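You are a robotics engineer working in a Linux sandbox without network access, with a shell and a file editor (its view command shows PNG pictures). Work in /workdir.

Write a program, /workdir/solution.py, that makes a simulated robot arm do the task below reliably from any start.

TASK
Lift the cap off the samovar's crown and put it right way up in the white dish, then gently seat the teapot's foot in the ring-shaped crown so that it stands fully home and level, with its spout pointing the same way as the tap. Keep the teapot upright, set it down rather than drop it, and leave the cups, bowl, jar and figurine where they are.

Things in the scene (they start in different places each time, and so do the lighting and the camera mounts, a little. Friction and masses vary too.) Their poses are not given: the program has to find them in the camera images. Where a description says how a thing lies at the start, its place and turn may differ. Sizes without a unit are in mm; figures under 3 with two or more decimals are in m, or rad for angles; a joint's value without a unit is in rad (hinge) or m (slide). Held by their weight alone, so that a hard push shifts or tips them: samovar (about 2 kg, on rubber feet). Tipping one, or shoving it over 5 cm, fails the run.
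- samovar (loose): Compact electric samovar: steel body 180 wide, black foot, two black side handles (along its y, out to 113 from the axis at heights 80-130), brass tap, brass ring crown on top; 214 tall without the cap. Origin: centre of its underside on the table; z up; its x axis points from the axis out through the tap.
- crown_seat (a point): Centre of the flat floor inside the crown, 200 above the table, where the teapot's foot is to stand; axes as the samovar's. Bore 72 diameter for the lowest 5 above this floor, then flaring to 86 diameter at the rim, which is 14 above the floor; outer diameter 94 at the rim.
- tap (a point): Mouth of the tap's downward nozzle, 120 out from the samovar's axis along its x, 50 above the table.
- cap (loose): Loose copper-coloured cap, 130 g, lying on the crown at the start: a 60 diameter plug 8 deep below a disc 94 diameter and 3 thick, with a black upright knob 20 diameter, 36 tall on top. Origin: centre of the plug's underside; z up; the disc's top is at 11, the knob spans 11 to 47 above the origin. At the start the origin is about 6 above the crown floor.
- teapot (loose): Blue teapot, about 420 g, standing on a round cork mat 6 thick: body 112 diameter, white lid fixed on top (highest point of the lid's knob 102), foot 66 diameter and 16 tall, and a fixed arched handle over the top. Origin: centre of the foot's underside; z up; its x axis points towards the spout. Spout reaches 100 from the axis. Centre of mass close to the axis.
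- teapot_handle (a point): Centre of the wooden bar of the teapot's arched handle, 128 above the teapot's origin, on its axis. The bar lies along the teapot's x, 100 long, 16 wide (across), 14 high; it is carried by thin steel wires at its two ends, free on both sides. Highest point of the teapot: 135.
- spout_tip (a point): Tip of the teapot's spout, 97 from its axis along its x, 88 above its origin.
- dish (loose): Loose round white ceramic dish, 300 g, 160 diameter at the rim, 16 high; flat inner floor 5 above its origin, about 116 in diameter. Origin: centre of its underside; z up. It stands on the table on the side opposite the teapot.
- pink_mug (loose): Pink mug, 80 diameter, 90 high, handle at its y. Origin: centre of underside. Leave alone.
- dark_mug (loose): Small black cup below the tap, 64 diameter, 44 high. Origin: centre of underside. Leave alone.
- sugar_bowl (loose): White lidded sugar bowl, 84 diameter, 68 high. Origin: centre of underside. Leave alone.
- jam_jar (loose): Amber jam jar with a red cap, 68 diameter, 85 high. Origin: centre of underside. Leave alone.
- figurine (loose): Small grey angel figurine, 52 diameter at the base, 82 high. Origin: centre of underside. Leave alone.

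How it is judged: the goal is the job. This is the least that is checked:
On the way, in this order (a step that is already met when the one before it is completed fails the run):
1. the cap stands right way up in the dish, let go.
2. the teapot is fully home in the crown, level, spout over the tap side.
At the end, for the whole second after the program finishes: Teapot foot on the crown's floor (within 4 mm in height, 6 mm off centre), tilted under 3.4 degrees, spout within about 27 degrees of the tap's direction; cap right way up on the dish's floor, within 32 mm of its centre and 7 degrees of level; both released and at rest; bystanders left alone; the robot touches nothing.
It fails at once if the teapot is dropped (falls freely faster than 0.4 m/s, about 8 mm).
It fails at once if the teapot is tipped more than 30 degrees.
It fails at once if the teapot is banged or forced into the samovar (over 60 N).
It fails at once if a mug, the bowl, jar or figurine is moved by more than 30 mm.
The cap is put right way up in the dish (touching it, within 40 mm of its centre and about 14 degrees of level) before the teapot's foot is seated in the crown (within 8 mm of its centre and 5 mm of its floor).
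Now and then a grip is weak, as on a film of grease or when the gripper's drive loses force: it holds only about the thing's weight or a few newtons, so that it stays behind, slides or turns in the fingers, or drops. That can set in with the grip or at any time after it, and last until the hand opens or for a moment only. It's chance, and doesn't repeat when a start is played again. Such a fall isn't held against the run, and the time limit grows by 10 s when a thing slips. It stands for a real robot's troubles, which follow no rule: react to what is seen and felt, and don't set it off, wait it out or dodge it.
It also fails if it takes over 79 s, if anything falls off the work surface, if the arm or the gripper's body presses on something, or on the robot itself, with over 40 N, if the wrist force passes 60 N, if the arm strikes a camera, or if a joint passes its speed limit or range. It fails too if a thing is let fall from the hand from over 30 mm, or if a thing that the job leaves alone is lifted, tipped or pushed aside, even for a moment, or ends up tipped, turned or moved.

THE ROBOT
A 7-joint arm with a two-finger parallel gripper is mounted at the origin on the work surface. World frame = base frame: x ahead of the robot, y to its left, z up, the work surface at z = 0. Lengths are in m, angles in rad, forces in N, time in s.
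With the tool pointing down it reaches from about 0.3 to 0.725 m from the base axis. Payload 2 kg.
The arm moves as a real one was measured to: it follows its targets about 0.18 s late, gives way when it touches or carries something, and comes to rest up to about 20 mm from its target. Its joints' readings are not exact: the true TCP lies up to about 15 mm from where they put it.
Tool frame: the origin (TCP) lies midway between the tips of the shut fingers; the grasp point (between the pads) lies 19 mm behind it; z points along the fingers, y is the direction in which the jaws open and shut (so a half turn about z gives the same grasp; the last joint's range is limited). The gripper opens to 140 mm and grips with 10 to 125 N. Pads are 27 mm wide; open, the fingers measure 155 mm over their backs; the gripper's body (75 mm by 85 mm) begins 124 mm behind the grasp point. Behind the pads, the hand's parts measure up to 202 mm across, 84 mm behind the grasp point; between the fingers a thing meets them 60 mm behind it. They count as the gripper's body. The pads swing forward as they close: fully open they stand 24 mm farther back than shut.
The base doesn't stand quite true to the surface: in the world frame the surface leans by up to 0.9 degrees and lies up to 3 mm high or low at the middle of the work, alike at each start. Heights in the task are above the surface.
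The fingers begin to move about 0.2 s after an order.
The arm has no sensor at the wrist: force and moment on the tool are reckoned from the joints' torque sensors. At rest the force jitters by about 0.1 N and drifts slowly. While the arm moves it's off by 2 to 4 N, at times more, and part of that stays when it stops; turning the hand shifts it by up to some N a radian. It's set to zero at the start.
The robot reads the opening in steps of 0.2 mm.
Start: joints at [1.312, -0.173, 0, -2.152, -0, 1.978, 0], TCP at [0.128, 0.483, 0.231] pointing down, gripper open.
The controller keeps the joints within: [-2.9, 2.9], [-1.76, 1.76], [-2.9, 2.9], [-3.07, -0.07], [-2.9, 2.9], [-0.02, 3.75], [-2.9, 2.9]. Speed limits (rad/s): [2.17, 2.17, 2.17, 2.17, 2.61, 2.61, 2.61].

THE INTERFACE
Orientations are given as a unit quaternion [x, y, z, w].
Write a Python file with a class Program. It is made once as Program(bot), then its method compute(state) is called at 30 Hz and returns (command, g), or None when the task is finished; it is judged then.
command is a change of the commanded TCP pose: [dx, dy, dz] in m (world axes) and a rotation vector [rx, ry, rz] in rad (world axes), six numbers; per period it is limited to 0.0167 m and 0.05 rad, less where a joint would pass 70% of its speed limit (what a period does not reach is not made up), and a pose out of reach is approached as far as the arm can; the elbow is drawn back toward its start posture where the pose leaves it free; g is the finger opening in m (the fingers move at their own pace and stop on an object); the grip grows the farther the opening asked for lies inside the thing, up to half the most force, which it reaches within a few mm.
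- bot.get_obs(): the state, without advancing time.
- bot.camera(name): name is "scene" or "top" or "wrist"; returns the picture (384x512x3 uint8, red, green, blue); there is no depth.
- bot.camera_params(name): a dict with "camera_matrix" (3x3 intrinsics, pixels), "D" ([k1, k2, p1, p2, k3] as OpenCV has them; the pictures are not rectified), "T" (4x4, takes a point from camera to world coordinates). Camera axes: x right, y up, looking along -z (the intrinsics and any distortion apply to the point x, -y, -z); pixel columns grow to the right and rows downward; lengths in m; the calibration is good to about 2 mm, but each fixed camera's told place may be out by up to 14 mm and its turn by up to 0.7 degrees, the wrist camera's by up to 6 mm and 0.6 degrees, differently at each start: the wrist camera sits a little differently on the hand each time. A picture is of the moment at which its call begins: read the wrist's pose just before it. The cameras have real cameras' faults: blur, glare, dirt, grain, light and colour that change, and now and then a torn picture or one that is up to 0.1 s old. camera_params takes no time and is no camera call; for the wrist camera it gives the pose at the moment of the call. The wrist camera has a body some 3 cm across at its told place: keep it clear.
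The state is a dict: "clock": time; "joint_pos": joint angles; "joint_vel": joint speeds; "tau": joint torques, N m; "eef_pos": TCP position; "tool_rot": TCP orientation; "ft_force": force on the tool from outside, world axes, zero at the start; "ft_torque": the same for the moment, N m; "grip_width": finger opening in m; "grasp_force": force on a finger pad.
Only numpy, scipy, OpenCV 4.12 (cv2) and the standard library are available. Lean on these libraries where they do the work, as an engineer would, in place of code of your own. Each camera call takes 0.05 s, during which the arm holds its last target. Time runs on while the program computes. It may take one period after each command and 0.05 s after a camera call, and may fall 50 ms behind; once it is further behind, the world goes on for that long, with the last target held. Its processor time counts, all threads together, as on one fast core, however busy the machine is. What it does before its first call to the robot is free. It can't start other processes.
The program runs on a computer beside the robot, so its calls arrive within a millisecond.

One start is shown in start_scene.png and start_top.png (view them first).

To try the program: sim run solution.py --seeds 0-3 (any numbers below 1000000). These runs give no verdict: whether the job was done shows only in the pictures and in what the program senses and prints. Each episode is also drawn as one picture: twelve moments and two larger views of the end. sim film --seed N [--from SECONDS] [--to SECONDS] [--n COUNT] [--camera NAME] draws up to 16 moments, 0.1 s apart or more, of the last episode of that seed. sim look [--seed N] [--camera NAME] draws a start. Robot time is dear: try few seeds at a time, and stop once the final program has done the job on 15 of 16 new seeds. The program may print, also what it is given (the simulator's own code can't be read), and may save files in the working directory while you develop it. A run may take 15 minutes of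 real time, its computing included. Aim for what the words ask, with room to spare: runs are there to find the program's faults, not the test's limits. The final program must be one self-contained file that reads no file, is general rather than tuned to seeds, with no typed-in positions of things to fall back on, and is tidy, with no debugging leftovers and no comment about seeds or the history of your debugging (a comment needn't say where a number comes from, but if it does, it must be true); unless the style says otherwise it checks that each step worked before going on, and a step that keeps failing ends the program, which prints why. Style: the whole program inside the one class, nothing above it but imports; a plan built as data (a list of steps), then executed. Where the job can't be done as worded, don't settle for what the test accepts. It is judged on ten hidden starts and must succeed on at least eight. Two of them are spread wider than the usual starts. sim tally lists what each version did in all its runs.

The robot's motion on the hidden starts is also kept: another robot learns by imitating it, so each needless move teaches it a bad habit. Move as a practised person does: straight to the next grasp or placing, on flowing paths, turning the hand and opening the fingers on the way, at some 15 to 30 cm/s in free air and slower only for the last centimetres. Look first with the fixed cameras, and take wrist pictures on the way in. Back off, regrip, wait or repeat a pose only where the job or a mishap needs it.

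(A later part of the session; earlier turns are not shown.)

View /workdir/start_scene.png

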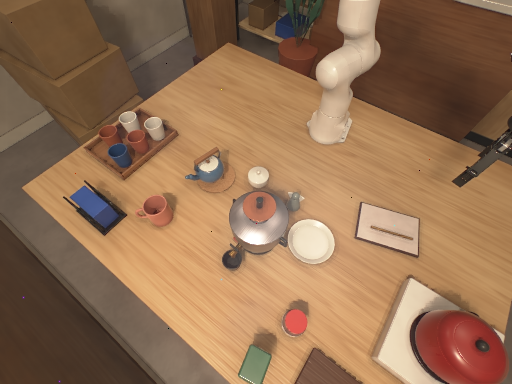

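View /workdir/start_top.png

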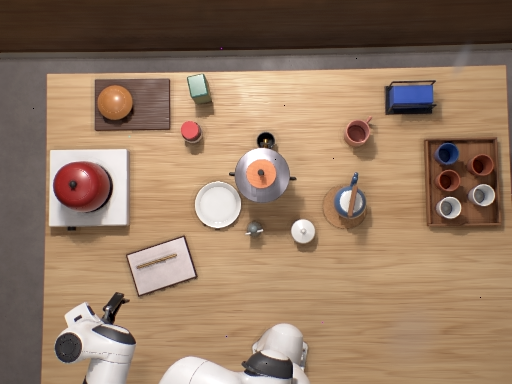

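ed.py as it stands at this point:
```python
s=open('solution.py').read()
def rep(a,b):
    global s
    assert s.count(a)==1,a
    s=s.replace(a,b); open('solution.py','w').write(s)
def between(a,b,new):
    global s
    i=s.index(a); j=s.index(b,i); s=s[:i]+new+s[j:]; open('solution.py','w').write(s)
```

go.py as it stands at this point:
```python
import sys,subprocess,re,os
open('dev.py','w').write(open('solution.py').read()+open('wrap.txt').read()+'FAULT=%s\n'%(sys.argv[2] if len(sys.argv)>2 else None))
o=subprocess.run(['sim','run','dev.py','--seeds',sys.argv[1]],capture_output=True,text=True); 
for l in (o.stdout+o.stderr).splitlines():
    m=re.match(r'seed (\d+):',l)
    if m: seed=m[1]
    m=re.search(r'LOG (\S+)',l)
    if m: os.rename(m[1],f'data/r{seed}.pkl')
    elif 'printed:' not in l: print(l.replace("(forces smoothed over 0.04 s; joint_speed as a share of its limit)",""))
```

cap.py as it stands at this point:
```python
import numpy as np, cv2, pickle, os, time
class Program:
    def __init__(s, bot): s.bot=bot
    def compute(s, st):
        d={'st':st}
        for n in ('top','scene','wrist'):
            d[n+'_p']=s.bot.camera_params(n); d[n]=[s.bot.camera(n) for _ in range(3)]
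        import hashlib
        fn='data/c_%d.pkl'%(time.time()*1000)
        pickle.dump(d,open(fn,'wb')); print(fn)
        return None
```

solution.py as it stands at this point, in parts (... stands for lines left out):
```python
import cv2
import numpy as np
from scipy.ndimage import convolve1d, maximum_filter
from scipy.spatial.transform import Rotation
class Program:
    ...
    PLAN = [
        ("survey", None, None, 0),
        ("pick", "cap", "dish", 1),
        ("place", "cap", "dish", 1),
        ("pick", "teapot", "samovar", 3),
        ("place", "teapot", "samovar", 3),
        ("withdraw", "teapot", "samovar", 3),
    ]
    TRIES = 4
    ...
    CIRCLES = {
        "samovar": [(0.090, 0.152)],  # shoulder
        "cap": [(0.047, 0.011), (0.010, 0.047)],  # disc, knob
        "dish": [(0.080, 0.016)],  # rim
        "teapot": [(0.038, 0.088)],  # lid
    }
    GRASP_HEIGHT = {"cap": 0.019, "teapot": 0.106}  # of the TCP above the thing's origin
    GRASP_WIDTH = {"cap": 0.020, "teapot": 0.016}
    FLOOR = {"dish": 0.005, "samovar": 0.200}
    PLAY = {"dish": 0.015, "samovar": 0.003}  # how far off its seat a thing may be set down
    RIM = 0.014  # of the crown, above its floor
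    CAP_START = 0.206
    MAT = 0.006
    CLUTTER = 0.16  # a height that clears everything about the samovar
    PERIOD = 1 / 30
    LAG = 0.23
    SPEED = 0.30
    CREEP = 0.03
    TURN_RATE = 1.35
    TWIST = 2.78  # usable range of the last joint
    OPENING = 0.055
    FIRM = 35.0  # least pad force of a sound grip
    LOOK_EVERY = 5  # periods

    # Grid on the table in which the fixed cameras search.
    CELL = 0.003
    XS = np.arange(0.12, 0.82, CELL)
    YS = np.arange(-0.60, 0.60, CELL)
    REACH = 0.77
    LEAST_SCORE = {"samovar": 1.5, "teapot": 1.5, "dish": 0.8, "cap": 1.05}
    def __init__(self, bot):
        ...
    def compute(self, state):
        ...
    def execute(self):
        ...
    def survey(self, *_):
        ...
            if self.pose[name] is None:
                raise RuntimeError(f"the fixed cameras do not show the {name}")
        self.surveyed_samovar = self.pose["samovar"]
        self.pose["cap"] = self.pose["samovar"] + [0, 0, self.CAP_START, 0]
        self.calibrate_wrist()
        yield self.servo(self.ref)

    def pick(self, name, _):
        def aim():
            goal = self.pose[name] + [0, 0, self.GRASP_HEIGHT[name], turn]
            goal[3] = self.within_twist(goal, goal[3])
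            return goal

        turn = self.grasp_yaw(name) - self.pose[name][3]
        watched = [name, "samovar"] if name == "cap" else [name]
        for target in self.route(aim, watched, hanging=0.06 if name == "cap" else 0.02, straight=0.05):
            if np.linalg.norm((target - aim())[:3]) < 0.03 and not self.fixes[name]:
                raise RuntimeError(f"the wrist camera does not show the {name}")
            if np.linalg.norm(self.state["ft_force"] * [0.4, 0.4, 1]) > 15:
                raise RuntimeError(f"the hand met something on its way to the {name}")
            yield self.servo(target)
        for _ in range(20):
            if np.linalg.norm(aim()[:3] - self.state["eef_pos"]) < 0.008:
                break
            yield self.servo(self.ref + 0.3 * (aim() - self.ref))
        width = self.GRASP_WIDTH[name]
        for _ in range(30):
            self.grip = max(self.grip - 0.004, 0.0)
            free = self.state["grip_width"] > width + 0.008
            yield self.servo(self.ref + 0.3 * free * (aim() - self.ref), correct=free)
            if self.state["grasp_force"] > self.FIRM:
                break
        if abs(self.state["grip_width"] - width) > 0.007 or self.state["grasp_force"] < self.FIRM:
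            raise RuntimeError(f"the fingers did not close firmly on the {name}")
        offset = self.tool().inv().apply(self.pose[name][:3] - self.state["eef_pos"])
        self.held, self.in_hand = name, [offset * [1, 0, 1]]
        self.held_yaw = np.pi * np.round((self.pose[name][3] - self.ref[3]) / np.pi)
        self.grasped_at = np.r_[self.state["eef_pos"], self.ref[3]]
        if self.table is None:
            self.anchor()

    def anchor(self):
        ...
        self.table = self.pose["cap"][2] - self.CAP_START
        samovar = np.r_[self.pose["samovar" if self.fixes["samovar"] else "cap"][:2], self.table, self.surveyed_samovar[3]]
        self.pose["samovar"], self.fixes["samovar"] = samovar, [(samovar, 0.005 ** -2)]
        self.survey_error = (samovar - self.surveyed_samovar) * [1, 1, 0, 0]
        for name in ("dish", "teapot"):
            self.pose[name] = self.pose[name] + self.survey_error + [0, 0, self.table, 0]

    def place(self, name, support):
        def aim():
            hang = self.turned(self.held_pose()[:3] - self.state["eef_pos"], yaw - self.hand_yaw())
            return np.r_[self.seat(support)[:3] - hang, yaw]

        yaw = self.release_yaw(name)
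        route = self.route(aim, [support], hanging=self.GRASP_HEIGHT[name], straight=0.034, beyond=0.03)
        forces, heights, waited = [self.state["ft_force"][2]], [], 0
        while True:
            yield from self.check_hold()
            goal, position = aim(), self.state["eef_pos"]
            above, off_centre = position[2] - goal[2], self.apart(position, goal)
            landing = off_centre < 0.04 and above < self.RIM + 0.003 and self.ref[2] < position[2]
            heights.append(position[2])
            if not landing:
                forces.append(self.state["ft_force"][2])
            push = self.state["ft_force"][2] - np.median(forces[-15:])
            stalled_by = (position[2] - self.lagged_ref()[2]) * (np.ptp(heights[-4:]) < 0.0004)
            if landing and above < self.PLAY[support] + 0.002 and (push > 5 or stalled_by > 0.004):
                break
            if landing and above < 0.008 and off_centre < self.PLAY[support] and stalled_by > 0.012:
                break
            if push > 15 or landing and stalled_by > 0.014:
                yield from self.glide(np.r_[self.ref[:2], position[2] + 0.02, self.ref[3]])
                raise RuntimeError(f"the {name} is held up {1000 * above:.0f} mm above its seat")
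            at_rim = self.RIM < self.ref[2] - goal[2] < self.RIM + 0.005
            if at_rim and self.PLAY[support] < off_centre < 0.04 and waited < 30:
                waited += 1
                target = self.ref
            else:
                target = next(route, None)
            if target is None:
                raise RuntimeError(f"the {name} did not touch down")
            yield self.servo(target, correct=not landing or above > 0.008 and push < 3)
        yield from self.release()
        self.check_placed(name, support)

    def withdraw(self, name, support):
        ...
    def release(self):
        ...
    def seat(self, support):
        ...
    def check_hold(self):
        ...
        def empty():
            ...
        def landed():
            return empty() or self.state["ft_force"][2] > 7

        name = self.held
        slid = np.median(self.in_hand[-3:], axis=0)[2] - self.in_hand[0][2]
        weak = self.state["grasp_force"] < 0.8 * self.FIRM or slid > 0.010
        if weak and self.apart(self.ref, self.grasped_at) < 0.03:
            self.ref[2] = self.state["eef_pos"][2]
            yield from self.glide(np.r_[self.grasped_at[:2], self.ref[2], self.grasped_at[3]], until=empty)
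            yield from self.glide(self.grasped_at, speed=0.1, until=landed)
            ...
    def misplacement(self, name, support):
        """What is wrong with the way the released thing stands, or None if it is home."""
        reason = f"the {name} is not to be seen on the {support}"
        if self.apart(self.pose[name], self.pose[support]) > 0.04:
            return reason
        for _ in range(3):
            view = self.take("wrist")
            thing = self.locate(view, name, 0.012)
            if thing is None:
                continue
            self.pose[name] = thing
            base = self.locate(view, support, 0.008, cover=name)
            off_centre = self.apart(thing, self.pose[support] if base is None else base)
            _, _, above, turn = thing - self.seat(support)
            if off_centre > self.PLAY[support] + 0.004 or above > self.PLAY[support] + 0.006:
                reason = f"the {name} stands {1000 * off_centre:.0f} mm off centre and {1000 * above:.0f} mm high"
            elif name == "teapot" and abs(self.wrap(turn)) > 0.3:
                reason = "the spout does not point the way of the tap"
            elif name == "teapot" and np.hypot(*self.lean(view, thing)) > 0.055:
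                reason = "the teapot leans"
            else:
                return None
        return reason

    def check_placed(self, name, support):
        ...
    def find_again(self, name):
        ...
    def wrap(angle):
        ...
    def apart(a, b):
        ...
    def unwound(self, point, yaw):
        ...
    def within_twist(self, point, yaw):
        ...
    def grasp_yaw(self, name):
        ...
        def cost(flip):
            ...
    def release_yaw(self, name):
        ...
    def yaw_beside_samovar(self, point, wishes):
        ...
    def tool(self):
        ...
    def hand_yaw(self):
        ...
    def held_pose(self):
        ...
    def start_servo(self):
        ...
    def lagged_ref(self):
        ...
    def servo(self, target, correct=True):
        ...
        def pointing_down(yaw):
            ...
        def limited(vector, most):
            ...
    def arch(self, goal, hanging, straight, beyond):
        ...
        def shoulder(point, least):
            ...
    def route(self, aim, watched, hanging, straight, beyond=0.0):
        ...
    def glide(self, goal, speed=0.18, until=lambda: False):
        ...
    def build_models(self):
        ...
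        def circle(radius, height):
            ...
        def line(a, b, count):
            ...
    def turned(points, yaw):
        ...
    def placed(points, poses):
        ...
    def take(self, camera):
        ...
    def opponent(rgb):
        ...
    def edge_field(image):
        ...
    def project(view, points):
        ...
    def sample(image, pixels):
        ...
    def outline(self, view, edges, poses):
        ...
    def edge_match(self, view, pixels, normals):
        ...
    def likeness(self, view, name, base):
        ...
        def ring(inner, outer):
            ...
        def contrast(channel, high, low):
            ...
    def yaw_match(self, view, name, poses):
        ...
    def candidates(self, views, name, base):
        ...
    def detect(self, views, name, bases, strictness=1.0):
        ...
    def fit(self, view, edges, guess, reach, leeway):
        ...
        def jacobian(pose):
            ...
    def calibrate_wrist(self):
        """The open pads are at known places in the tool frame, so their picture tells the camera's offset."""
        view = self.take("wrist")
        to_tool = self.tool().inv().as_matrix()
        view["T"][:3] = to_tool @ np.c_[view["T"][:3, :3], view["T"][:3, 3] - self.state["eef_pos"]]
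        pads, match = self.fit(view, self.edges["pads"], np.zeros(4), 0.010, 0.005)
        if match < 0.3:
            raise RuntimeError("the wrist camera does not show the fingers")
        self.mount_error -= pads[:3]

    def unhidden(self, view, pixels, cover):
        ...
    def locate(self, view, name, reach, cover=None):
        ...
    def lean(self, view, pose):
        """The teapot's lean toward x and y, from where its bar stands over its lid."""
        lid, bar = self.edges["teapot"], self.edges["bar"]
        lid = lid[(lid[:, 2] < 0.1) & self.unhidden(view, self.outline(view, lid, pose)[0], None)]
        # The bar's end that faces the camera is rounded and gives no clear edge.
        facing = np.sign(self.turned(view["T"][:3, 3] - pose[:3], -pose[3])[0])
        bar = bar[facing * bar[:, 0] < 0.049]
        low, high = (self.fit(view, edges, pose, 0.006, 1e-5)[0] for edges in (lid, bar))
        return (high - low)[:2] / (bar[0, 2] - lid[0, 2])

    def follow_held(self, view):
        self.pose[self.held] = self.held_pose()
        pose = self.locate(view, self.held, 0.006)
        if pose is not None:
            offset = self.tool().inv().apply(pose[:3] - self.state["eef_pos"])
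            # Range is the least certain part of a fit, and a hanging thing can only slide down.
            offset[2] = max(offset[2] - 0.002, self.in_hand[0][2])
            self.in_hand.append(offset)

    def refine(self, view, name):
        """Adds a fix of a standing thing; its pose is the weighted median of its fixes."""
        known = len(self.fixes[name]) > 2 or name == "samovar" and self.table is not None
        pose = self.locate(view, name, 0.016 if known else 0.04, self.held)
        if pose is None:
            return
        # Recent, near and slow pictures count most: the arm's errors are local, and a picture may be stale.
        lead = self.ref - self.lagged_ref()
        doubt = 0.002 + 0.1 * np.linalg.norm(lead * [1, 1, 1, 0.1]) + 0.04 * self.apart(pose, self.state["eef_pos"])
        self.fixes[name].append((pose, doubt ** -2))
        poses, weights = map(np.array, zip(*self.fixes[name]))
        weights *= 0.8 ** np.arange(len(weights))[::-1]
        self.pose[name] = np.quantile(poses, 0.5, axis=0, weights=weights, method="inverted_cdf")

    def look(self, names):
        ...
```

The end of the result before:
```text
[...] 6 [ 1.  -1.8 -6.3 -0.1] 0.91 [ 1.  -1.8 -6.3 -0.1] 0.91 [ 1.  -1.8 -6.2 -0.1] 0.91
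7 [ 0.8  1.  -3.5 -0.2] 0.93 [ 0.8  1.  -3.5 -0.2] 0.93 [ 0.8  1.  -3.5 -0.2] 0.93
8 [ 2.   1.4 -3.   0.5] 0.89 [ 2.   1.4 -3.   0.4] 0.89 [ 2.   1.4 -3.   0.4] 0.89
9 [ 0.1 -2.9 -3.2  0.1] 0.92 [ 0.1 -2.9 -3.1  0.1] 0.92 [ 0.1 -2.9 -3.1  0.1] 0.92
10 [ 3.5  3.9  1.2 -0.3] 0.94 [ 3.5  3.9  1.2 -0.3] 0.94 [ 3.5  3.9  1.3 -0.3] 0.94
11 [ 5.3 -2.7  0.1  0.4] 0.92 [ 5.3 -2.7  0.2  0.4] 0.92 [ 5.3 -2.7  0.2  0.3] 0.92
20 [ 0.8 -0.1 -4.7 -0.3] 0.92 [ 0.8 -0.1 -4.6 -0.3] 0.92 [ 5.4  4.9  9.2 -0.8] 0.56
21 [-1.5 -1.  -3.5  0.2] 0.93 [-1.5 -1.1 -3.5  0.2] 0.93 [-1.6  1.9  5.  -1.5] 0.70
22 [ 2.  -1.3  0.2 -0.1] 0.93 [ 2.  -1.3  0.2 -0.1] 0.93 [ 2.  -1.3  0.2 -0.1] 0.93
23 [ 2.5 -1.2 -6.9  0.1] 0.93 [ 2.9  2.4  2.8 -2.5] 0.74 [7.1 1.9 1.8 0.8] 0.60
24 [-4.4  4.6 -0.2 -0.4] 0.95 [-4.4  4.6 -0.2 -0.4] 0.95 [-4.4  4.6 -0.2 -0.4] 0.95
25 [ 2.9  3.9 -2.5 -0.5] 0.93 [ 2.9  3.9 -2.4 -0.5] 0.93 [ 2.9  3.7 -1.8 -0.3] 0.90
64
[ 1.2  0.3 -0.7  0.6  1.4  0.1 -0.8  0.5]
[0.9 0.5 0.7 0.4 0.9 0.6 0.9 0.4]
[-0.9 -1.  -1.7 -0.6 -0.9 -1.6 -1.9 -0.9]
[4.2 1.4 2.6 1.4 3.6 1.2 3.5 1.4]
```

```bash
cd /workdir; python3 - <<'E'
from ed import *
between("        # The bar's end that faces","        low, high = (self.fit","")
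rep('thing)) > 0.055','thing)) > 0.06')
rep('''        pads, match = self.fit(view, self.edges["pads"], np.zeros(4), 0.010, 0.005)
''','''        fits = [self.fit(view, self.edges["pads"], np.array([0, 0, z, 0]), 0.010, 0.005) for z in (-0.007, -0.002, 0.003)]
        pads, match = max(fits, key=lambda entry: entry[1])
''')
rep('TRIES = 2' if 'TRIES = 2' in open('solution.py').read() else 'TRIES = 4','TRIES = 5')
rep('FIRM = 35.0  # least pad force of a sound grip','FIRM = 50.0  # pad force that a sound grip exceeds')
rep('''            yield from self.glide(np.r_[self.grasped_at[:2], self.ref[2], self.grasped_at[3]], until=empty)
''','''            if self.apart(self.ref, self.grasped_at) > 0.004:
                yield from self.glide(np.r_[self.grasped_at[:2], self.ref[2], self.grasped_at[3]], until=empty)
''')
rep('''            if landing and above < self.PLAY[support] + 0.002 and (push > 5 or stalled_by > 0.004):
                break
            if landing and above < 0.008 and off_centre < self.PLAY[support] and stalled_by > 0.012:
                break
''','''            # The higher above the seat it stops, the more proof it takes that this is the floor.
            if landing and (above < play and push > 5
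                            or above < play + 0.002 and stalled_by > 0.004
                            or above < 0.008 and off_centre < play and stalled_by > 0.012):
                break
''')
rep('if at_rim and self.PLAY[support] < off_centre','if at_rim and play < off_centre')
rep('        yaw = self.release_yaw(name)\n','        yaw, play = self.release_yaw(name), self.PLAY[support]\n')
rep('''    def pick(self, name, _):
''','''    def pick(self, name, _):
        """Comes down over the thing while watching it, and closes on its knob or bar."""
''')
rep('''    def place(self, name, support):
''','''    def place(self, name, support):
        """Carries the thing over its seat, lowers it until it is felt to stand, and lets go."""
''')
E
sed -n 1,470p solution.py; awk 'length>125' solution.py
```

```text
import cv2
import numpy as np
from scipy.ndimage import convolve1d, maximum_filter
from scipy.spatial.transform import Rotation


class Program:
    """Puts the samovar's cap in the dish, then seats the teapot in the crown.

    A pose is [x, y, z, yaw] in the frame of the arm's own readings. The fixed cameras find each
    thing roughly; its outline is then fitted in wrist pictures taken on the way in.
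    """

    # (step, thing, where it belongs, index of the step to go back to when it fails)
    PLAN = [
        ("survey", None, None, 0),
        ("pick", "cap", "dish", 1),
        ("place", "cap", "dish", 1),
        ("pick", "teapot", "samovar", 3),
        ("place", "teapot", "samovar", 3),
        ("withdraw", "teapot", "samovar", 3),
    ]
    TRIES = 5

    # Circular outlines as (radius, height above the thing's origin).
    CIRCLES = {
        "samovar": [(0.090, 0.152)],  # shoulder
        "cap": [(0.047, 0.011), (0.010, 0.047)],  # disc, knob
        "dish": [(0.080, 0.016)],  # rim
        "teapot": [(0.038, 0.088)],  # lid
    }
    GRASP_HEIGHT = {"cap": 0.019, "teapot": 0.106}  # of the TCP above the thing's origin
    GRASP_WIDTH = {"cap": 0.020, "teapot": 0.016}
    FLOOR = {"dish": 0.005, "samovar": 0.200}
    PLAY = {"dish": 0.015, "samovar": 0.003}  # how far off its seat a thing may be set down
    RIM = 0.014  # of the crown, above its floor
    CAP_START = 0.206
    MAT = 0.006
    CLUTTER = 0.16  # a height that clears everything about the samovar

    PERIOD = 1 / 30
    LAG = 0.23
    SPEED = 0.30
    CREEP = 0.03
    TURN_RATE = 1.35
    TWIST = 2.78  # usable range of the last joint
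    OPENING = 0.055
    FIRM = 50.0  # pad force that a sound grip exceeds
    LOOK_EVERY = 5  # periods

    # Grid on the table in which the fixed cameras search.
    CELL = 0.003
    XS = np.arange(0.12, 0.82, CELL)
    YS = np.arange(-0.60, 0.60, CELL)
    REACH = 0.77
    LEAST_SCORE = {"samovar": 1.5, "teapot": 1.5, "dish": 0.8, "cap": 1.05}

    def __init__(self, bot):
        cv2.setNumThreads(1)
        self.bot = bot
        self.edges, self.probes = self.build_models()
        self.state = None
        self.pose = {}
        self.fixes = {name: [] for name in self.CIRCLES}  # (pose, weight) from wrist pictures
        self.surveyed_samovar = None  # as the fixed cameras saw it
        self.survey_error = np.zeros(4)
        self.table = None  # height of the surface under the samovar
        self.grasped_at = None  # the hand's pose at the last grasp
        self.held_yaw = 0.0
        self.held = None
        self.in_hand = []  # offsets of the held thing, in tool axes
        self.mount_error = np.zeros(3)  # of the wrist camera, in tool axes
        self.grip = self.OPENING
        self.script = self.execute()

    def compute(self, state):
        self.state = state
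        return next(self.script, None)

    def execute(self):
        self.start_servo()
        failures = [0] * len(self.PLAN)
        index, lost = 0, False
        while index < len(self.PLAN):
            step, name, support, back = self.PLAN[index]
            try:
                if lost:
                    yield from self.find_again(name)
                    index = back if step == "pick" or self.misplacement(name, support) else index + 1
                    lost = False
                else:
                    yield from getattr(self, step)(name, support)
                    index += 1
            except RuntimeError as reason:
                print(f"{self.state['clock']:.1f} s, {step}: {reason}")
                failures[index] += 1
                if failures[index] == self.TRIES:
                    print(f"Giving up: {step} failed {self.TRIES} times.")
                    return
                lost = name is not None and not self.held
        print("Done: the cap is in the dish and the teapot is seated in the crown.")

    # ---------------------------------------------------------------- steps

    def survey(self, *_):
        """Finds the things with the fixed cameras and the wrist camera's true place from the fingers."""
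        views = [self.take("top"), self.take("scene")]
        for name, base in (("samovar", 0.0), ("teapot", self.MAT), ("dish", 0.0)):
            self.pose[name] = self.detect(views, name, [base], strictness=0.8)
            if self.pose[name] is None:
                raise RuntimeError(f"the fixed cameras do not show the {name}")
        self.surveyed_samovar = self.pose["samovar"]
        self.pose["cap"] = self.pose["samovar"] + [0, 0, self.CAP_START, 0]
        self.calibrate_wrist()
        yield self.servo(self.ref)

    def pick(self, name, _):
        """Comes down over the thing while watching it, and closes on its knob or bar."""
        def aim():
            goal = self.pose[name] + [0, 0, self.GRASP_HEIGHT[name], turn]
            goal[3] = self.within_twist(goal, goal[3])
            return goal

        turn = self.grasp_yaw(name) - self.pose[name][3]
        watched = [name, "samovar"] if name == "cap" else [name]
        for target in self.route(aim, watched, hanging=0.06 if name == "cap" else 0.02, straight=0.05):
            if np.linalg.norm((target - aim())[:3]) < 0.03 and not self.fixes[name]:
                raise RuntimeError(f"the wrist camera does not show the {name}")
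            if np.linalg.norm(self.state["ft_force"] * [0.4, 0.4, 1]) > 15:
                raise RuntimeError(f"the hand met something on its way to the {name}")
            yield self.servo(target)
        for _ in range(20):
            if np.linalg.norm(aim()[:3] - self.state["eef_pos"]) < 0.008:
                break
            yield self.servo(self.ref + 0.3 * (aim() - self.ref))
        width = self.GRASP_WIDTH[name]
        for _ in range(30):
            self.grip = max(self.grip - 0.004, 0.0)
            free = self.state["grip_width"] > width + 0.008
            yield self.servo(self.ref + 0.3 * free * (aim() - self.ref), correct=free)
            if self.state["grasp_force"] > self.FIRM:
                break
        if abs(self.state["grip_width"] - width) > 0.007 or self.state["grasp_force"] < self.FIRM:
            raise RuntimeError(f"the fingers did not close firmly on the {name}")
        offset = self.tool().inv().apply(self.pose[name][:3] - self.state["eef_pos"])
        self.held, self.in_hand = name, [offset * [1, 0, 1]]
        self.held_yaw = np.pi * np.round((self.pose[name][3] - self.ref[3]) / np.pi)
        self.grasped_at = np.r_[self.state["eef_pos"], self.ref[3]]
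        if self.table is None:
            self.anchor()

    def anchor(self):
        """Ties the survey to the cap as seen from close by, while it still lies on the crown."""
        self.table = self.pose["cap"][2] - self.CAP_START
        samovar = np.r_[self.pose["samovar" if self.fixes["samovar"] else "cap"][:2], self.table, self.surveyed_samovar[3]]
        self.pose["samovar"], self.fixes["samovar"] = samovar, [(samovar, 0.005 ** -2)]
        self.survey_error = (samovar - self.surveyed_samovar) * [1, 1, 0, 0]
        for name in ("dish", "teapot"):
            self.pose[name] = self.pose[name] + self.survey_error + [0, 0, self.table, 0]

    def place(self, name, support):
        """Carries the thing over its seat, lowers it until it is felt to stand, and lets go."""
        def aim():
            hang = self.turned(self.held_pose()[:3] - self.state["eef_pos"], yaw - self.hand_yaw())
            return np.r_[self.seat(support)[:3] - hang, yaw]

        yaw, play = self.release_yaw(name), self.PLAY[support]
        route = self.route(aim, [support], hanging=self.GRASP_HEIGHT[name], straight=0.034, beyond=0.03)
        forces, heights, waited = [self.state["ft_force"][2]], [], 0
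        while True:
            yield from self.check_hold()
            goal, position = aim(), self.state["eef_pos"]
            above, off_centre = position[2] - goal[2], self.apart(position, goal)
            landing = off_centre < 0.04 and above < self.RIM + 0.003 and self.ref[2] < position[2]
            heights.append(position[2])
            if not landing:
                forces.append(self.state["ft_force"][2])
            push = self.state["ft_force"][2] - np.median(forces[-15:])
            stalled_by = (position[2] - self.lagged_ref()[2]) * (np.ptp(heights[-4:]) < 0.0004)
            # The higher above the seat it stops, the more proof it takes that this is the floor.
            if landing and (above < play and push > 5
                            or above < play + 0.002 and stalled_by > 0.004
                            or above < 0.008 and off_centre < play and stalled_by > 0.012):
                break
            if push > 15 or landing and stalled_by > 0.014:
                yield from self.glide(np.r_[self.ref[:2], position[2] + 0.02, self.ref[3]])
                raise RuntimeError(f"the {name} is held up {1000 * above:.0f} mm above its seat")
            at_rim = self.RIM < self.ref[2] - goal[2] < self.RIM + 0.005
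            if at_rim and play < off_centre < 0.04 and waited < 30:
                waited += 1
                target = self.ref
            else:
                target = next(route, None)
            if target is None:
                raise RuntimeError(f"the {name} did not touch down")
            yield self.servo(target, correct=not landing or above > 0.008 and push < 3)
        yield from self.release()
        self.check_placed(name, support)

    def withdraw(self, name, support):
        yield from self.glide(self.ref + [0, 0, 0.08, 0])
        self.check_placed(name, support)

    def release(self):
        rest = np.r_[self.ref[:2], self.state["eef_pos"][2] - 0.002, self.ref[3]]
        self.pose[self.held] = self.held_pose()
        self.held, self.grip = None, self.OPENING
        for _ in range(30):
            yield self.servo(self.ref + 0.3 * (rest - self.ref), correct=False)
            if self.state["grip_width"] > 0.032:
                break

    # ---------------------------------------------------------------- checks and recovery

    def seat(self, support):
        return self.pose[support] + [0, 0, self.FLOOR[support], 0]

    def check_hold(self):
        """Notices a lost thing, and sets a weakly held one back while it is still over where it stood."""
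        def empty():
            return self.state["grip_width"] < self.GRASP_WIDTH[name] / 2

        def landed():
            return empty() or self.state["ft_force"][2] > 7

        name = self.held
        slid = np.median(self.in_hand[-3:], axis=0)[2] - self.in_hand[0][2]
        weak = self.state["grasp_force"] < 0.8 * self.FIRM or slid > 0.010
        if weak and self.apart(self.ref, self.grasped_at) < 0.03:
            self.ref[2] = self.state["eef_pos"][2]
            if self.apart(self.ref, self.grasped_at) > 0.004:
                yield from self.glide(np.r_[self.grasped_at[:2], self.ref[2], self.grasped_at[3]], until=empty)
            yield from self.glide(self.grasped_at, speed=0.1, until=landed)
            yield from self.glide(self.ref, until=landed)
            if not empty():
                yield from self.release()
                raise RuntimeError(f"the grip on the {name} was weak, so it was set back")
        if empty():
            self.held = None
            self.ref[2] = max(self.ref[2], self.state["eef_pos"][2] + 0.005)
            raise RuntimeError(f"the {name} slipped out of the fingers")

    def misplacement(self, name, support):
        """What is wrong with the way the released thing stands, or None if it is home."""
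        reason = f"the {name} is not to be seen on the {support}"
        if self.apart(self.pose[name], self.pose[support]) > 0.04:
            return reason
        for _ in range(3):
            view = self.take("wrist")
            thing = self.locate(view, name, 0.012)
            if thing is None:
                continue
            self.pose[name] = thing
            base = self.locate(view, support, 0.008, cover=name)
            off_centre = self.apart(thing, self.pose[support] if base is None else base)
            _, _, above, turn = thing - self.seat(support)
            if off_centre > self.PLAY[support] + 0.004 or above > self.PLAY[support] + 0.006:
                reason = f"the {name} stands {1000 * off_centre:.0f} mm off centre and {1000 * above:.0f} mm high"
            elif name == "teapot" and abs(self.wrap(turn)) > 0.3:
                reason = "the spout does not point the way of the tap"
            elif name == "teapot" and np.hypot(*self.lean(view, thing)) > 0.06:
                reason = "the teapot leans"
            else:
                return None
        return reason

    def check_placed(self, name, support):
        reason = self.misplacement(name, support)
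        if reason:
            raise RuntimeError(reason)

    def find_again(self, name):
        """Opens the hand and looks below it; failing that, makes way for the fixed cameras."""
        self.grip, self.fixes[name] = self.OPENING, []
        bases = self.pose["samovar"][2] + np.array([self.MAT / 2, self.CAP_START if name == "cap" else self.FLOOR["samovar"]])
        for rise in (0.0, 0.06):
            yield from self.glide(self.ref + [0, 0, np.clip(0.38 - self.ref[2], 0, rise), 0])
            view = self.take("wrist")
            guess = self.detect([view], name, bases)
            if guess is not None:
                self.pose[name] = guess
                self.refine(view, name)
                if self.fixes[name]:
                    return
        for target in self.route(lambda: self.home, [], hanging=0.10, straight=0.0):
            yield self.servo(target)
        guess = self.detect([self.take("top"), self.take("scene")], name, bases)
        if guess is None:
            raise RuntimeError(f"no camera shows the {name} standing right way up")
        self.pose[name] = guess + self.survey_error

    # ---------------------------------------------------------------- choice of the hand's turn

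    @staticmethod
    def wrap(angle):
        return (angle + np.pi) % (2 * np.pi) - np.pi

    @staticmethod
    def apart(a, b):
        return np.hypot(a[0] - b[0], a[1] - b[1])

    def unwound(self, point, yaw):
        """The same direction as yaw, counted so that the last joint is nearest its middle."""
        bearing = np.arctan2(point[1], point[0])
        return bearing + self.wrap(yaw - bearing)

    def within_twist(self, point, yaw):
        bearing = np.arctan2(point[1], point[0])
        return np.clip(yaw, bearing - self.TWIST, bearing + self.TWIST)

    def grasp_yaw(self, name):
        pose, samovar = self.pose[name], self.pose["samovar"]
        if name == "cap":
            if pose[2] < 0.1:
                return self.yaw_beside_samovar(pose, [self.ref[3]])
            # Coming in sideways keeps the cap in the wrist camera's view, clear of the fingers.
            way = pose[:2] - self.ref[:2]
            if np.hypot(*way) < 0.1:
                return self.ref[3]
            return self.ref[3] + self.wrap(2 * (np.arctan2(way[1], way[0]) + np.pi / 2 - self.ref[3])) / 2

        # Of the two grasps on the bar, take the one that the last joint can reach at both ends.
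        # A small shortfall at the start is harmless: the closing jaws turn the teapot into line.
        def cost(flip):
            start, end = self.unwound(pose, pose[3] + flip), self.unwound(samovar, samovar[3] + flip)
            return (50 * abs(start - self.within_twist(pose, start)) + 500 * abs(end - self.within_twist(samovar, end))
                    + abs(start - self.ref[3]) + abs(end - start) + flip)

        return self.unwound(pose, pose[3] + min((0, np.pi), key=cost))

    def release_yaw(self, name):
        if name == "cap":
            return self.yaw_beside_samovar(self.pose["dish"], [self.ref[3], self.grasp_yaw("teapot")])
        samovar = self.pose["samovar"]
        return self.within_twist(samovar, self.unwound(samovar, samovar[3] - self.held_yaw))

    def yaw_beside_samovar(self, point, wishes):
        """The yaw nearest the wishes at which the hand, low over point, keeps clear of the samovar."""
        yaws = np.arctan2(point[1], point[0]) + np.linspace(-self.TWIST, self.TWIST, 113)
        way = self.pose["samovar"][:2] - point[:2]
        angle = yaws - np.arctan2(way[1], way[0])
        extent = 0.04 * abs(np.cos(angle)) + 0.08 * abs(np.sin(angle))
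        overlap = np.maximum(extent + 0.135 - np.hypot(*way), 0)
        return yaws[np.argmin(1000 * overlap + sum((yaws - wish) ** 2 for wish in wishes))]

    # ---------------------------------------------------------------- motion

    def tool(self):
        return Rotation.from_quat(self.state["tool_rot"])

    def hand_yaw(self):
        x, y, _ = self.tool().apply([1, 0, 0])
        return self.ref[3] + self.wrap(np.arctan2(y, x) - self.ref[3])

    def held_pose(self):
        offset = self.tool().apply(np.median(self.in_hand[-3:], axis=0))
        return np.r_[self.state["eef_pos"] + offset, self.hand_yaw() + self.held_yaw]

    def start_servo(self):
        self.sent_position, self.sent_rotation = np.array(self.state["eef_pos"]), self.tool()
        x, y, _ = self.tool().apply([1, 0, 0])
        self.ref = np.r_[self.sent_position, self.unwound(self.sent_position, np.arctan2(y, x))]
        self.trail = [np.r_[self.state["clock"], self.ref]]
        self.trim, self.nudge = np.zeros(6), np.zeros(6)
        self.home = self.ref.copy()

    def lagged_ref(self):
        """Where the arm should be by now, given its lag."""
        times, *columns = np.transpose(self.trail[-12:])
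        return np.array([np.interp(self.state["clock"] - self.LAG, times, c) for c in columns])

    def servo(self, target, correct=True):
        """The command toward target, with PI feedback (nudge, trim) against the arm's friction and sag."""
        def pointing_down(yaw):
            return Rotation.from_euler("xz", [np.pi, yaw])

        def limited(vector, most):
            return vector * min(1.0, most / (np.linalg.norm(vector) + 1e-12))

        self.ref = np.array(target)
        self.trail.append(np.r_[self.state["clock"], target])
        if correct:
            due = self.lagged_ref()
            lead = target - due
            error = due[:3] - self.state["eef_pos"]
            # Along a fast path the error is mostly the uncertain lag, which needs no trim.
            error -= lead[:3] * (error @ lead[:3]) / (lead[:3] @ lead[:3] + 0.015 ** 2)
            twist = (pointing_down(due[3]) * self.tool().inv()).as_rotvec()
            twist[2] /= 1 + (lead[3] / 0.03) ** 2
            self.trim += self.PERIOD * np.r_[2.5 * limited(error, 0.01), [0.3, 0.3, 1.5] * twist]
            self.trim = np.r_[limited(self.trim[:3], 0.04), limited(self.trim[3:], 0.15)]
            self.nudge += 0.5 * (0.5 * np.r_[limited(error, 0.01), twist] - self.nudge)
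        offset = self.trim + self.nudge
        step = limited(target[:3] + offset[:3] - self.sent_position, 0.016)
        wanted = Rotation.from_rotvec(offset[3:]) * pointing_down(target[3])
        turn = limited((wanted * self.sent_rotation.inv()).as_rotvec(), 0.049)
        self.sent_position = self.sent_position + step
        self.sent_rotation = Rotation.from_rotvec(turn) * self.sent_rotation
        return np.r_[step, turn], self.grip

    def arch(self, goal, hanging, straight, beyond):
        """One pose per period: up, over the samovar if need be, and straight down to beyond the goal."""
        start, samovar = self.ref, self.pose["samovar"]
        span = self.apart(start, goal)
        top = max(start[2], goal[2] + straight + min(0.02, span))
        if span > 0.04:
            top = max(top, self.CLUTTER + hanging)
        if span > 0.04 and np.min(self.apart(np.linspace(start, goal).T, samovar)) < 0.17:
            top = max(top, samovar[2] + self.FLOOR["samovar"] + self.RIM + hanging + 0.036)

        def shoulder(point, least):
            beside = np.interp(self.apart(point, samovar), [0.2, 0.3], [0.15, 0.05])
            return min(max(point[2] + least, beside), top)

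        rise, fall = shoulder(start, 0.02), shoulder(goal, straight)
        share = np.clip((top - rise) / (2 * top - rise - fall + 1e-6), 0.3, 0.7)
        apex = np.r_[start[:2] + share * (goal[:2] - start[:2]), top]
        t = np.linspace(0, 1, 50)[:, None]
        points = np.vstack([
            np.linspace(start[:3], np.r_[start[:2], rise], 30),
            (1 - t) ** 2 * np.r_[start[:2], rise] + 2 * t * (1 - t) * np.r_[start[:2], top] + t ** 2 * apex,
            (1 - t) ** 2 * apex + 2 * t * (1 - t) * np.r_[goal[:2], top] + t ** 2 * np.r_[goal[:2], fall],
            np.linspace(np.r_[goal[:2], fall], goal[:3] - [0, 0, beyond], 50)])
        lengths = np.linalg.norm(np.diff(points, axis=0), axis=1) + 1e-9
        done = np.r_[0, np.cumsum(lengths)]
        left = done[-1] - beyond - done
        turn_from = min(0.09, 0.6 * (top - start[2]))
        yaws = np.interp(done, [turn_from, max(left[0] - straight, turn_from + 0.01)], [start[3], goal[3]])
        twists = yaws - np.arctan2(points[:, 1], points[:, 0])
        speeds = np.minimum(0.07 + 4 * done, self.CREEP + 3 * np.maximum(left - 0.4 * beyond, 0)).clip(max=self.SPEED)
        turns = np.maximum(abs(np.diff(yaws)), abs(np.diff(twists)))
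        times = np.r_[0, np.cumsum(np.maximum(lengths / speeds[1:], turns / self.TURN_RATE))]
        window = np.hanning(15)
        ticks = np.arange(-2 * self.PERIOD, times[-1] + 6 * self.PERIOD, self.PERIOD)
        path = np.transpose([np.interp(ticks, times, column) for column in (*points.T, yaws)])
        return convolve1d(path, window / window.sum(), axis=0, mode="nearest")

    def route(self, aim, watched, hanging, straight, beyond=0.0):
        """Targets along an arch to aim(), bent smoothly as wrist pictures move the goal."""
        planned = aim()
        path = self.arch(planned, hanging, straight, beyond)
        eased, bend = np.zeros(4), np.zeros(4)
        for tick, point in enumerate(path):
            if watched and (tick + 1) % self.LOOK_EVERY == 0 and (self.held or self.apart(point, planned) < 0.18):
                self.look(watched)
            eased += 0.35 * (min(1.0, 2 * tick / len(path)) ** 2 * (aim() - planned) - eased)
            bend += 0.35 * (eased - bend)
            yield point + bend

    def glide(self, goal, speed=0.18, until=lambda: False):
        """A short straight move; with no way to go, a moment for the lagging arm to arrive."""
        start = self.ref
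        seconds = 0.3 + np.linalg.norm((goal - start) * [1, 1, 1, 0.2]) / speed
        for share in np.linspace(0, 1, int(seconds / self.PERIOD)):
            if until():
                return
            yield self.servo(start + (goal - start) * (1 - np.cos(np.pi * share)) / 2)

    # ---------------------------------------------------------------- models

    def build_models(self):
        """Edges as rows of (point, tangent); probes as (point, other point, channel that is higher at the first)."""
        def circle(radius, height):
            a = np.linspace(0, 2 * np.pi, int(np.clip(radius * 1600, 16, 96)), endpoint=False)
            return np.c_[radius * np.cos(a), radius * np.sin(a), height + 0 * a, -np.sin(a), np.cos(a), 0 * a]

        def line(a, b, count):
            along = np.subtract(b, a)
            return np.c_[np.linspace(a, b, count), np.tile(along / np.linalg.norm(along), (count, 1))]

        bases = self.pose["samovar"][2] + np.array([self.MAT / 2, self.CAP_START if name == "cap" else self.FLOOR["samovar"]])
```

```bash
cd /workdir; python3 - <<'E'
from ed import *
rep('''        self.mount_error = np''','''        self.swings = []  # angles by which the held teapot is seen to have turned about the jaws' axis
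        self.pitch = self.pitch_goal = 0.0  # the hand's turn about that axis, to keep the teapot level
        self.mount_error = np''')
rep('''                raise RuntimeError(f"the hand met''','''                self.ref[:3] = self.state["eef_pos"] + [0, 0, 0.005]
                raise RuntimeError(f"the hand met''')
rep('self.held, self.in_hand = name, [offset * [1, 0, 1]]','self.held, self.in_hand, self.swings = name, [offset * [1, 0, 1]], [0.0] * 4')
rep('Rotation.from_euler("xz", [np.pi, yaw])','Rotation.from_euler("yxz", [self.pitch, np.pi, yaw])')
rep('''        self.ref = np.array(target)
''','''        self.ref = np.array(target)
        self.pitch += np.clip(0.15 * (self.pitch_goal - self.pitch), -0.008, 0.008)
''')
rep('''        turn = self.grasp_yaw(name) - self.pose[name][3]
''','''        self.pitch_goal = 0.0
        turn = self.grasp_yaw(name) - self.pose[name][3]
''')
between('    def follow_held(','    def refine(','''    def follow_held(self, view):
        """Keeps track of how the held thing sits in the fingers."""
        self.pose[self.held] = self.held_pose()
        pose = self.locate(view, self.held, 0.010)
        if pose is None:
            return
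        offset = self.tool().inv().apply(pose[:3] - self.state["eef_pos"])
        # Range is the least certain part of a fit, and a hanging thing can only slide down.
        offset[2] = max(offset[2] - 0.002, self.in_hand[0][2])
        self.in_hand.append(offset)
        if self.held == "teapot":
            self.swings.append(self.tool().inv().apply(np.r_[self.lean(view, pose), 1])[0])
            swing = np.median(self.swings[-5:])
            if abs(swing - self.pitch_goal) > 0.05:
                self.pitch_goal = np.clip(swing, -0.3, 0.3)

''')
rep('self.fit(view, edges, pose, 0.006, 1e-5)','self.fit(view, edges, pose, 0.008, 1e-5)')
rep('''        bases = self.pose["samovar"][2] + np.array([self.MAT / 2, self.CAP_START if name == "cap" else self.FLOOR["samovar"]])
''','''        on_crown = self.CAP_START if name == "cap" else self.FLOOR["samovar"]
        bases = self.pose["samovar"][2] + np.array([self.MAT / 2, on_crown])
''')
w=open('wrap.txt').read()
w=w.replace("        yield from Base.release(s)","        if s.held == 'teapot': print('   swings', np.degrees(s.swings[4:]).round().astype(int), 'pitch %.1f' % np.degrees(s.pitch))\n        yield from Base.release(s)")
w=w.replace("    def compute(s, st):\n","""    def compute(s, st):
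        if FAULT == [] and s.fixes['teapot']:
            if not s.held and not hasattr(s, 'lev'): s.pitch_goal = .15 * np.sign(s.pose['teapot'][1])
            if s.held and not hasattr(s, 'lev'): s.lev = 1; s.pitch_goal = 0.
            if s.held and s.apart(s.ref, s.grasped_at) < .08: s.swings = [0.] * 4
""")
open('wrap.txt','w').write(w)
E
python3 go.py 8-9 "[]"; python3 go.py 26-29
```

```text
seed 8: ran (20.56 s, 0.24 s of it while the program computed)
  peaks : {'wrist_N': 5.96, 'joint_speed': 0.31}
    8.8 release cap [0.8 0.4 1. ] in hand [-2.3  0.  19.7] [-2.1  0.2 19.7] minF 54
    14.0 lean [2. 1.] off [-112.3  223.8 -192.7   24.1] []
    14.3 lean [-1.1 -1.7] off [-116.7  222.4 -191.6   24. ] []
    14.5 lean [ 1.9 -0.1] off [-123.7  221.5 -174.2   24. ] []
    14.7 lean [3.1 1.1] off [-114.3  222.7 -134.2   23.7] []
    14.9 lean [4.7 2. ] off [-105.7  217.2  -89.2   22. ] []
    15.1 lean [5.2 2.1] off [-98.9 203.  -43.4  18.9] []
    15.3 lean [11.2  5.3] off [-9.010e+01  1.799e+02 -1.000e-01  1.560e+01] []
    15.6 lean [11.3  4.3] off [-74.5 143.   32.9  11.1] []
    15.8 lean [5.3 0.7] off [-53.6 101.7  49.1   6.2] []
    16.0 lean [5.4 0.4] off [-29.5  61.1  49.3   2.2] []
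    16.2 lean [3.1 0.1] off [-9.9 23.7 47.7 -0.5] []
    16.4 lean [1.8 0.1] off [ 3.3  3.  38.9 -1.7] []
    16.6 lean [ 1.8 -0. ] off [-1.9  0.3 22.2 -1.9] []
    17.2 lean [ 1.2 -0. ] off [-3.6  0.1 14.5 -1.3] []
    17.4 lean [ 1.1 -0. ] off [-2.7 -0.7 11.3 -1.2] []
    17.7 lean [ 1.1 -0. ] off [-2.5 -1.4  5.9 -1.2] []
    17.9 lean [ 0.7 -0.1] off [-1.1 -0.6  1.4 -1.1] []
    18.1 release teapot [ 0.6 -0.4  1.2] in hand [-15.4  -0.  105.5] [ -9.8  -0.7 105.5] minF 61
       swings [13 13  6  6  5  6  6  6  6  6  6] pitch 5.7
    18.4 lean [-1.8 -0.2] off [-3.7 -0.8 -0.6 -0.6] [array([ -3.5,  -1. , 199.4])]
    19.1 lean [-1.5 -0.2] off [-3.1 -1.7 -2.5 -0.7] [array([ -3.3,  -0.8, 198.3])]
    Done: the cap is in the dish and the teapot is seated in the crown.
seed 9: ran (20.1 s, 0.23 s of it while the program computed)
  peaks : {'wrist_N': 5.08, 'joint_speed': 0.32}
    8.5 release cap [ 0.6 -0.4 -0.5] in hand [-2.1  0.  19.9] [-1.7  0.2 19.9] minF 54
    13.5 lean [0.2 1.1] off [ -32.5 -257.3 -196.4   28.7] []
    13.7 lean [-0.1  1. ] off [ -31.6 -261.  -196.    28. ] []
    13.9 lean [-1.8 -0.2] off [ -29.7 -263.9 -182.9   27.2] []
    14.1 lean [-3.  -0.3] off [ -28.6 -259.2 -144.4   27.6] []
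    14.3 lean [-2.9 -1. ] off [ -34.9 -245.6  -93.3   26.8] []
    14.6 lean [-6.5 -3.3] off [ -31.3 -231.8  -43.5   23.5] []
    14.8 lean [-3.5 -0.7] off [ -24.6 -207.4   -4.2   19.3] []
    15.0 lean [-3.5 -0.4] off [ -18.4 -168.    26.3   15.3] []
    15.2 lean [-3.3 -0.3] off [ -12.6 -120.4   45.8   11.3] []
    15.4 lean [-3.6 -0.3] off [ -9.4 -70.   52.8   7.8] []
    15.7 lean [-6.9 -2.5] off [-11.2 -20.1  52.    4.8] []
    15.9 lean [-6.1 -1.6] off [-1.2 -2.2 39.5  2.5] []
    16.1 lean [-5.  -1.3] off [ 2.9 -2.3 26.1  1.2] []
    16.5 lean [-3.  -0.3] off [-1.6 -0.3 19.   1.1] []
    16.8 lean [-0.7  0.2] off [0.8 1.5 9.8 1. ] []
    17.0 lean [0.1 0.1] off [5.5 1.7 6.7 0.9] []
    17.2 lean [0.1 0.3] off [5.2 1.7 6.3 0.9] []
    17.4 lean [0.2 0.1] off [5.  1.4 5.1 0.9] []
    17.6 release teapot [ 2.2  1.  -2.1] in hand [ 15.7   0.  105.2] [ 16.    0.9 105.2] minF 61
       swings [-4 -3 -3 -4 -9 -9 -9 -8 -9 -8 -8 -9] pitch -8.8
    17.9 lean [-0.5  0.3] off [ 0.1  2.4  0.1 -1. ] [array([1.000e-01, 2.200e+00, 2.035e+02])]
    18.7 lean [-0.7  0.5] off [ 0.2  1.   0.7 -0.7] [array([ -0.4,   1.9, 201.7])]
    Done: the cap is in the dish and the teapot is seated in the crown.
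seed 8 drawn, picture: /workdir/pics/film_37_8.png
seed 9 drawn, picture: /workdir/pics/film_37_9.png
2 run
seed 26: ran (23.3 s, 0.28 s of it while the program computed)
  peaks : {'wrist_N': 6.79, 'joint_speed': 0.46}
    9.4 release cap [1.1 0.3 0.9] in hand [-1.1 -0.  19.8] [-1.   0.3 19.8] minF 54
    14.8 lean [-1.2  1.4] off [-139.1 -231.  -197.5  143.4] []
    15.0 lean [-1.3  1.3] off [-139.1 -231.1 -197.6  143.5] []
    15.2 lean [-1.6  1. ] off [-138.1 -229.3 -191.5  143.7] []
    15.5 lean [-1.8  0.4] off [-135.  -226.1 -154.1  144.1] []
    15.7 lean [-2.1  0.7] off [-134.2 -225.4 -107.1  138.5] []
    15.9 lean [ 1.6 -2. ] off [-132.1 -217.5  -75.1  127.5] []
    16.1 lean [-1.2  1.3] off [-125.  -208.   -50.1  116.2] []
    16.3 lean [-0.7  1.4] off [-118.7 -198.6  -23.2  104.6] []
    16.5 lean [-0.2  1.4] off [-111.4 -184.3    0.8   93.4] []
    16.8 lean [0.1 1.3] off [ -99.7 -160.5   19.1   82.6] []
    17.0 lean [0.4 1.5] off [ -89.5 -142.6   32.8   72. ] []
    17.2 lean [0.9 1.4] off [ -78.3 -123.4   43.5   61.6] []
    17.4 lean [1.4 0.8] off [ -66.4 -103.1   51.    51.3] []
    17.6 lean [1.1 0.5] off [-54.1 -82.4  54.3  41.1] []
    17.8 lean [1.1 0.2] off [-38.9 -63.3  54.   30.8] []
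    18.1 lean [1.7 0.3] off [-24.8 -42.8  52.4  20.8] []
    18.3 lean [ 1.6 -0.2] off [-14.3 -20.4  49.   10.7] []
    18.5 lean [-0.5 -1.3] off [-8.  -6.1 41.2  3.2] []
    19.1 lean [-0.1 -1.3] off [ 1.3 -2.7 18.1 -0.7] []
    19.9 lean [-0.1 -1.2] off [ 1.  -2.  14.6 -1. ] []
    20.1 lean [-0.2 -1. ] off [ 0.7 -1.  12.  -1. ] []
    20.3 lean [-0.2 -1.2] off [ 0.2 -0.6  5.6 -1. ] []
    20.5 lean [-0.4 -1.2] off [-0.1 -0.3  0.  -1.1] []
    20.7 lean [ 1.1 -0.7] off [ 0.2 -0.4 -0.9 -0.9] []
    20.8 release teapot [ 0.7 -0.7 -1.9] in hand [ -0.3  -0.  107. ] [ -1.3   0.2 107. ] minF 61
       swings [-2 -2 -2 -2 -2  3 -2 -2 -2 -2 -2 -2 -1 -1 -1 -1 -1  2  1  1  1  1  2  0] pitch 0.0
    21.1 lean [0.8 0.7] off [-2.2  1.3 -0.7  0.4] [array([ -2.2,   1.1, 199.3])]
    21.9 lean [0.2 0.3] off [-3.4  0.3  4.2  0.2] [array([ -2.8,   1.1, 198.5])]
    Done: the cap is in the dish and the teapot is seated in the crown.
seed 27: ran (19.84 s, 0.26 s of it while the program computed)
  peaks : {'wrist_N': 5.45, 'joint_speed': 0.27}
    8.7 release cap [ 1.   0.4 -0.2] in hand [-1.8  0.  20.8] [-1.5  0.4 20.8] minF 53
    13.7 lean [0.6 0.5] off [-140.7  246.8 -192.    52.3] []
    13.9 lean [0.5 0.5] off [-140.6  246.8 -191.8   52.3] []
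    14.1 lean [0.2 0.3] off [-138.8  246.  -183.8   52.2] []
    14.3 lean [0.4 1.1] off [-136.3  242.7 -145.9   51.8] []
    14.5 lean [-0.9  0.5] off [-132.8  234.8  -89.2   48.3] []
    14.8 lean [-0.5  0.9] off [-127.   220.9  -40.4   41.9] []
    15.0 lean [0.1 0.8] off [-113.7  196.7   -0.9   34.6] []
    15.2 lean [-1.8 -0.3] off [-95.6 160.3  30.   27.4] []
    15.4 lean [-2.1  0.1] off [-70.9 120.4  46.4  21. ] []
    15.6 lean [-2.3  0.5] off [-45.2  79.7  49.7  13.9] []
    15.8 lean [-2.5  0.8] off [-22.5  38.6  48.6   7.1] []
    16.1 lean [0.3 0.6] off [-6.9 12.  43.1  2.8] []
    16.3 lean [1.1 0.7] off [-4.7  2.7 31.   0.3] []
    16.6 lean [0.9 0.8] off [ 2.5  2.2 22.1 -0.5] []
    16.8 lean [0.9 0.8] off [ 3.5 -0.2 14.6 -0.7] []
    17.0 lean [1.1 0.8] off [ 3.4 -0.5  7.1 -0.8] []
    17.2 lean [1.2 0.7] off [ 2.7  0.7  2.7 -0.6] []
    17.4 release teapot [ 2.   1.1 -0.2] in hand [  0.4   0.  106.9] [  2.3  -1.1 106.9] minF 61
       swings [ 1  1  0  1  0  0  1 -1 -2 -2 -2  0  0  0  0  0  0] pitch 0.0
    17.6 lean [ 1.3 -0.1] off [ 0.7  0.1 -0.3  0.2] [array([ 8.000e-01, -1.000e-01,  1.996e+02])]
    18.4 lean [ 0.8 -0. ] off [ 1.5 -1.  -2.5 -0.2] [array([  1.4,  -0.3, 197.7])]
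    Done: the cap is in the dish and the teapot is seated in the crown.
seed 28: ran (20.65 s, 0.25 s of it while the program computed)
  peaks : {'wrist_N': 7.28, 'joint_speed': 0.32}
    8.2 release cap [ 0.3  1.2 -0.9] in hand [-2.1  0.  20.5] [-1.6  0.6 20.5] minF 54
    13.8 lean [-0.8  1.3] off [-149.5 -428.8 -197.   -35.5] []
    14.0 lean [-0.9  1.5] off [-149.4 -428.8 -196.9  -35.6] []
    14.2 lean [-0.8  1.2] off [-149.2 -427.5 -191.9  -35.4] []
    14.4 lean [-0.9  0.5] off [-145.4 -422.8 -154.1  -34.9] []
    14.7 lean [-1.2  0.2] off [-140.9 -413.   -98.3  -33.4] []
    14.9 lean [-0.8 -0.4] off [-136.6 -392.   -51.5  -30.9] []
    15.1 lean [ 0.4 -1.6] off [-125.2 -361.1  -17.3  -27.1] []
    15.3 lean [ 0.8 -1.3] off [-110.7 -323.3    9.3  -22.9] []
    15.5 lean [ 1.2 -1. ] off [ -96.8 -281.8   28.3  -19.7] []
    15.7 lean [ 0.8 -0.9] off [ -84.  -236.1   41.9  -16.1] []
    16.0 lean [ 0.6 -0.8] off [ -69.7 -189.4   48.8  -12.8] []
    16.2 lean [ 0.8 -1.2] off [ -51.  -143.3   50.1   -9.6] []
    16.4 lean [ 0.9 -1.6] off [-33.7 -94.6  49.5  -5.9] []
    16.6 lean [-1.6 -0.5] off [-22.6 -44.4  49.1  -2.8] []
    16.8 lean [ 0.3 -1.4] off [ -9.4 -17.5  44.6  -0.5] []
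    17.0 lean [-0.5 -0.5] off [-4.5 -7.7 32.7  0.2] []
    17.4 lean [-0.9 -0.5] off [ 1.9 -0.7 22.5  0.5] []
    17.6 lean [-0.8 -0.5] off [ 1.4 -2.  16.3  0.4] []
    17.8 lean [-0.2 -0.5] off [ 2.6 -1.1  9.7  0.2] []
    18.0 lean [-0.5 -0.3] off [ 3.1 -0.3  2.9  0.1] []
    18.2 release teapot [ 3.2 -0.3  0.1] in hand [ -0.2  -0.  106.5] [  1.8  -0.2 106.5] minF 61
       swings [-1 -1 -1 -1 -1  0  1  2  2  2  2  2  2 -1  1 -1 -1 -1 -1 -1] pitch 0.0
    18.5 lean [-0.6 -0.6] off [ 0.2 -0.2  0.9  0.7] [array([  0.5,  -0.4, 199.5])]
    19.2 lean [ 1.  -0.9] off [ 0.7 -1.1 -1.4  0.5] [array([  0.9,  -0.5, 197.6])]
    Done: the cap is in the dish and the teapot is seated in the crown.
seed 29: ran (21.18 s, 0.27 s of it while the program computed)
  peaks : {'wrist_N': 5.58, 'joint_speed': 0.35}
    9.0 release cap [1.4 1.2 1.1] in hand [-0.1 -0.  20. ] [-0.1  0.2 20. ] minF 54
    14.8 lean [-0.3 -1.6] off [ -27.8  258.1 -192.4   85.9] []
    15.0 lean [ 0.  -0.4] off [ -27.7  258.1 -191.6   85.6] []
    15.2 lean [ 0.1 -0.1] off [ -26.4  258.4 -181.9   85.4] []
    15.4 lean [-0.6 -1.7] off [ -26.9  255.9 -140.8   85. ] []
    15.7 lean [0.3 0.6] off [-25.9 248.  -88.6  80. ] []
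    15.9 lean [-0.3  0.1] off [-24.  230.6 -40.   68.7] []
    16.1 lean [0.4 1.3] off [-20.2 203.5  -1.5  56.8] []
    16.3 lean [-0.7  0.5] off [-14.9 164.8  30.2  44.4] []
    16.5 lean [-1.   0.7] off [ -7.5 116.2  49.   31.9] []
    16.7 lean [0.4 0.5] off [-0.8 66.7 53.5 19.5] []
    17.0 lean [-0.7  0.8] off [-5.5 26.8 49.1  9.8] []
    17.2 lean [-1.3  0.7] off [-5.7  8.7 40.1  3.6] []
    17.6 lean [-0.9  0.7] off [-2.2  1.8 18.7  0.3] []
    17.8 lean [-0.6  0.7] off [ 0.2  0.  17.2  0.2] []
    18.1 lean [-1.9  0.8] off [ 0.4  0.2 13.1  0.4] []
    18.3 lean [-1.9  0.9] off [-0.1 -0.3  5.8  0.5] []
    18.5 lean [-1.9  0.7] off [-0.1 -0.3  2.2  0.6] []
    18.7 release teapot [ 0.4 -0.3  0.6] in hand [  1.4  -0.  105.9] [  2.3  -1.5 105.9] minF 61
       swings [-2 -1  0 -2  1  0  1  0 -1  1 -2 -2 -2 -1 -2 -3 -2] pitch 0.0
    19.0 lean [ 0.6 -0.2] off [-0.3 -1.2  0.   0.5] [array([ -0.6,  -1.4, 201.9])]
    19.8 lean [ 0.3 -0.3] off [ 0.4 -2.6 -1.9  0.3] [array([ -0.4,  -1.3, 200.8])]
    Done: the cap is in the dish and the teapot is seated in the crown.
seed 26 drawn, picture: /workdir/pics/film_41_26.png
seed 27 drawn, picture: /workdir/pics/film_41_27.png
seed 28 drawn, picture: /workdir/pics/film_41_28.png
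seed 29 drawn, picture: /workdir/pics/film_41_29.png
4 run
```

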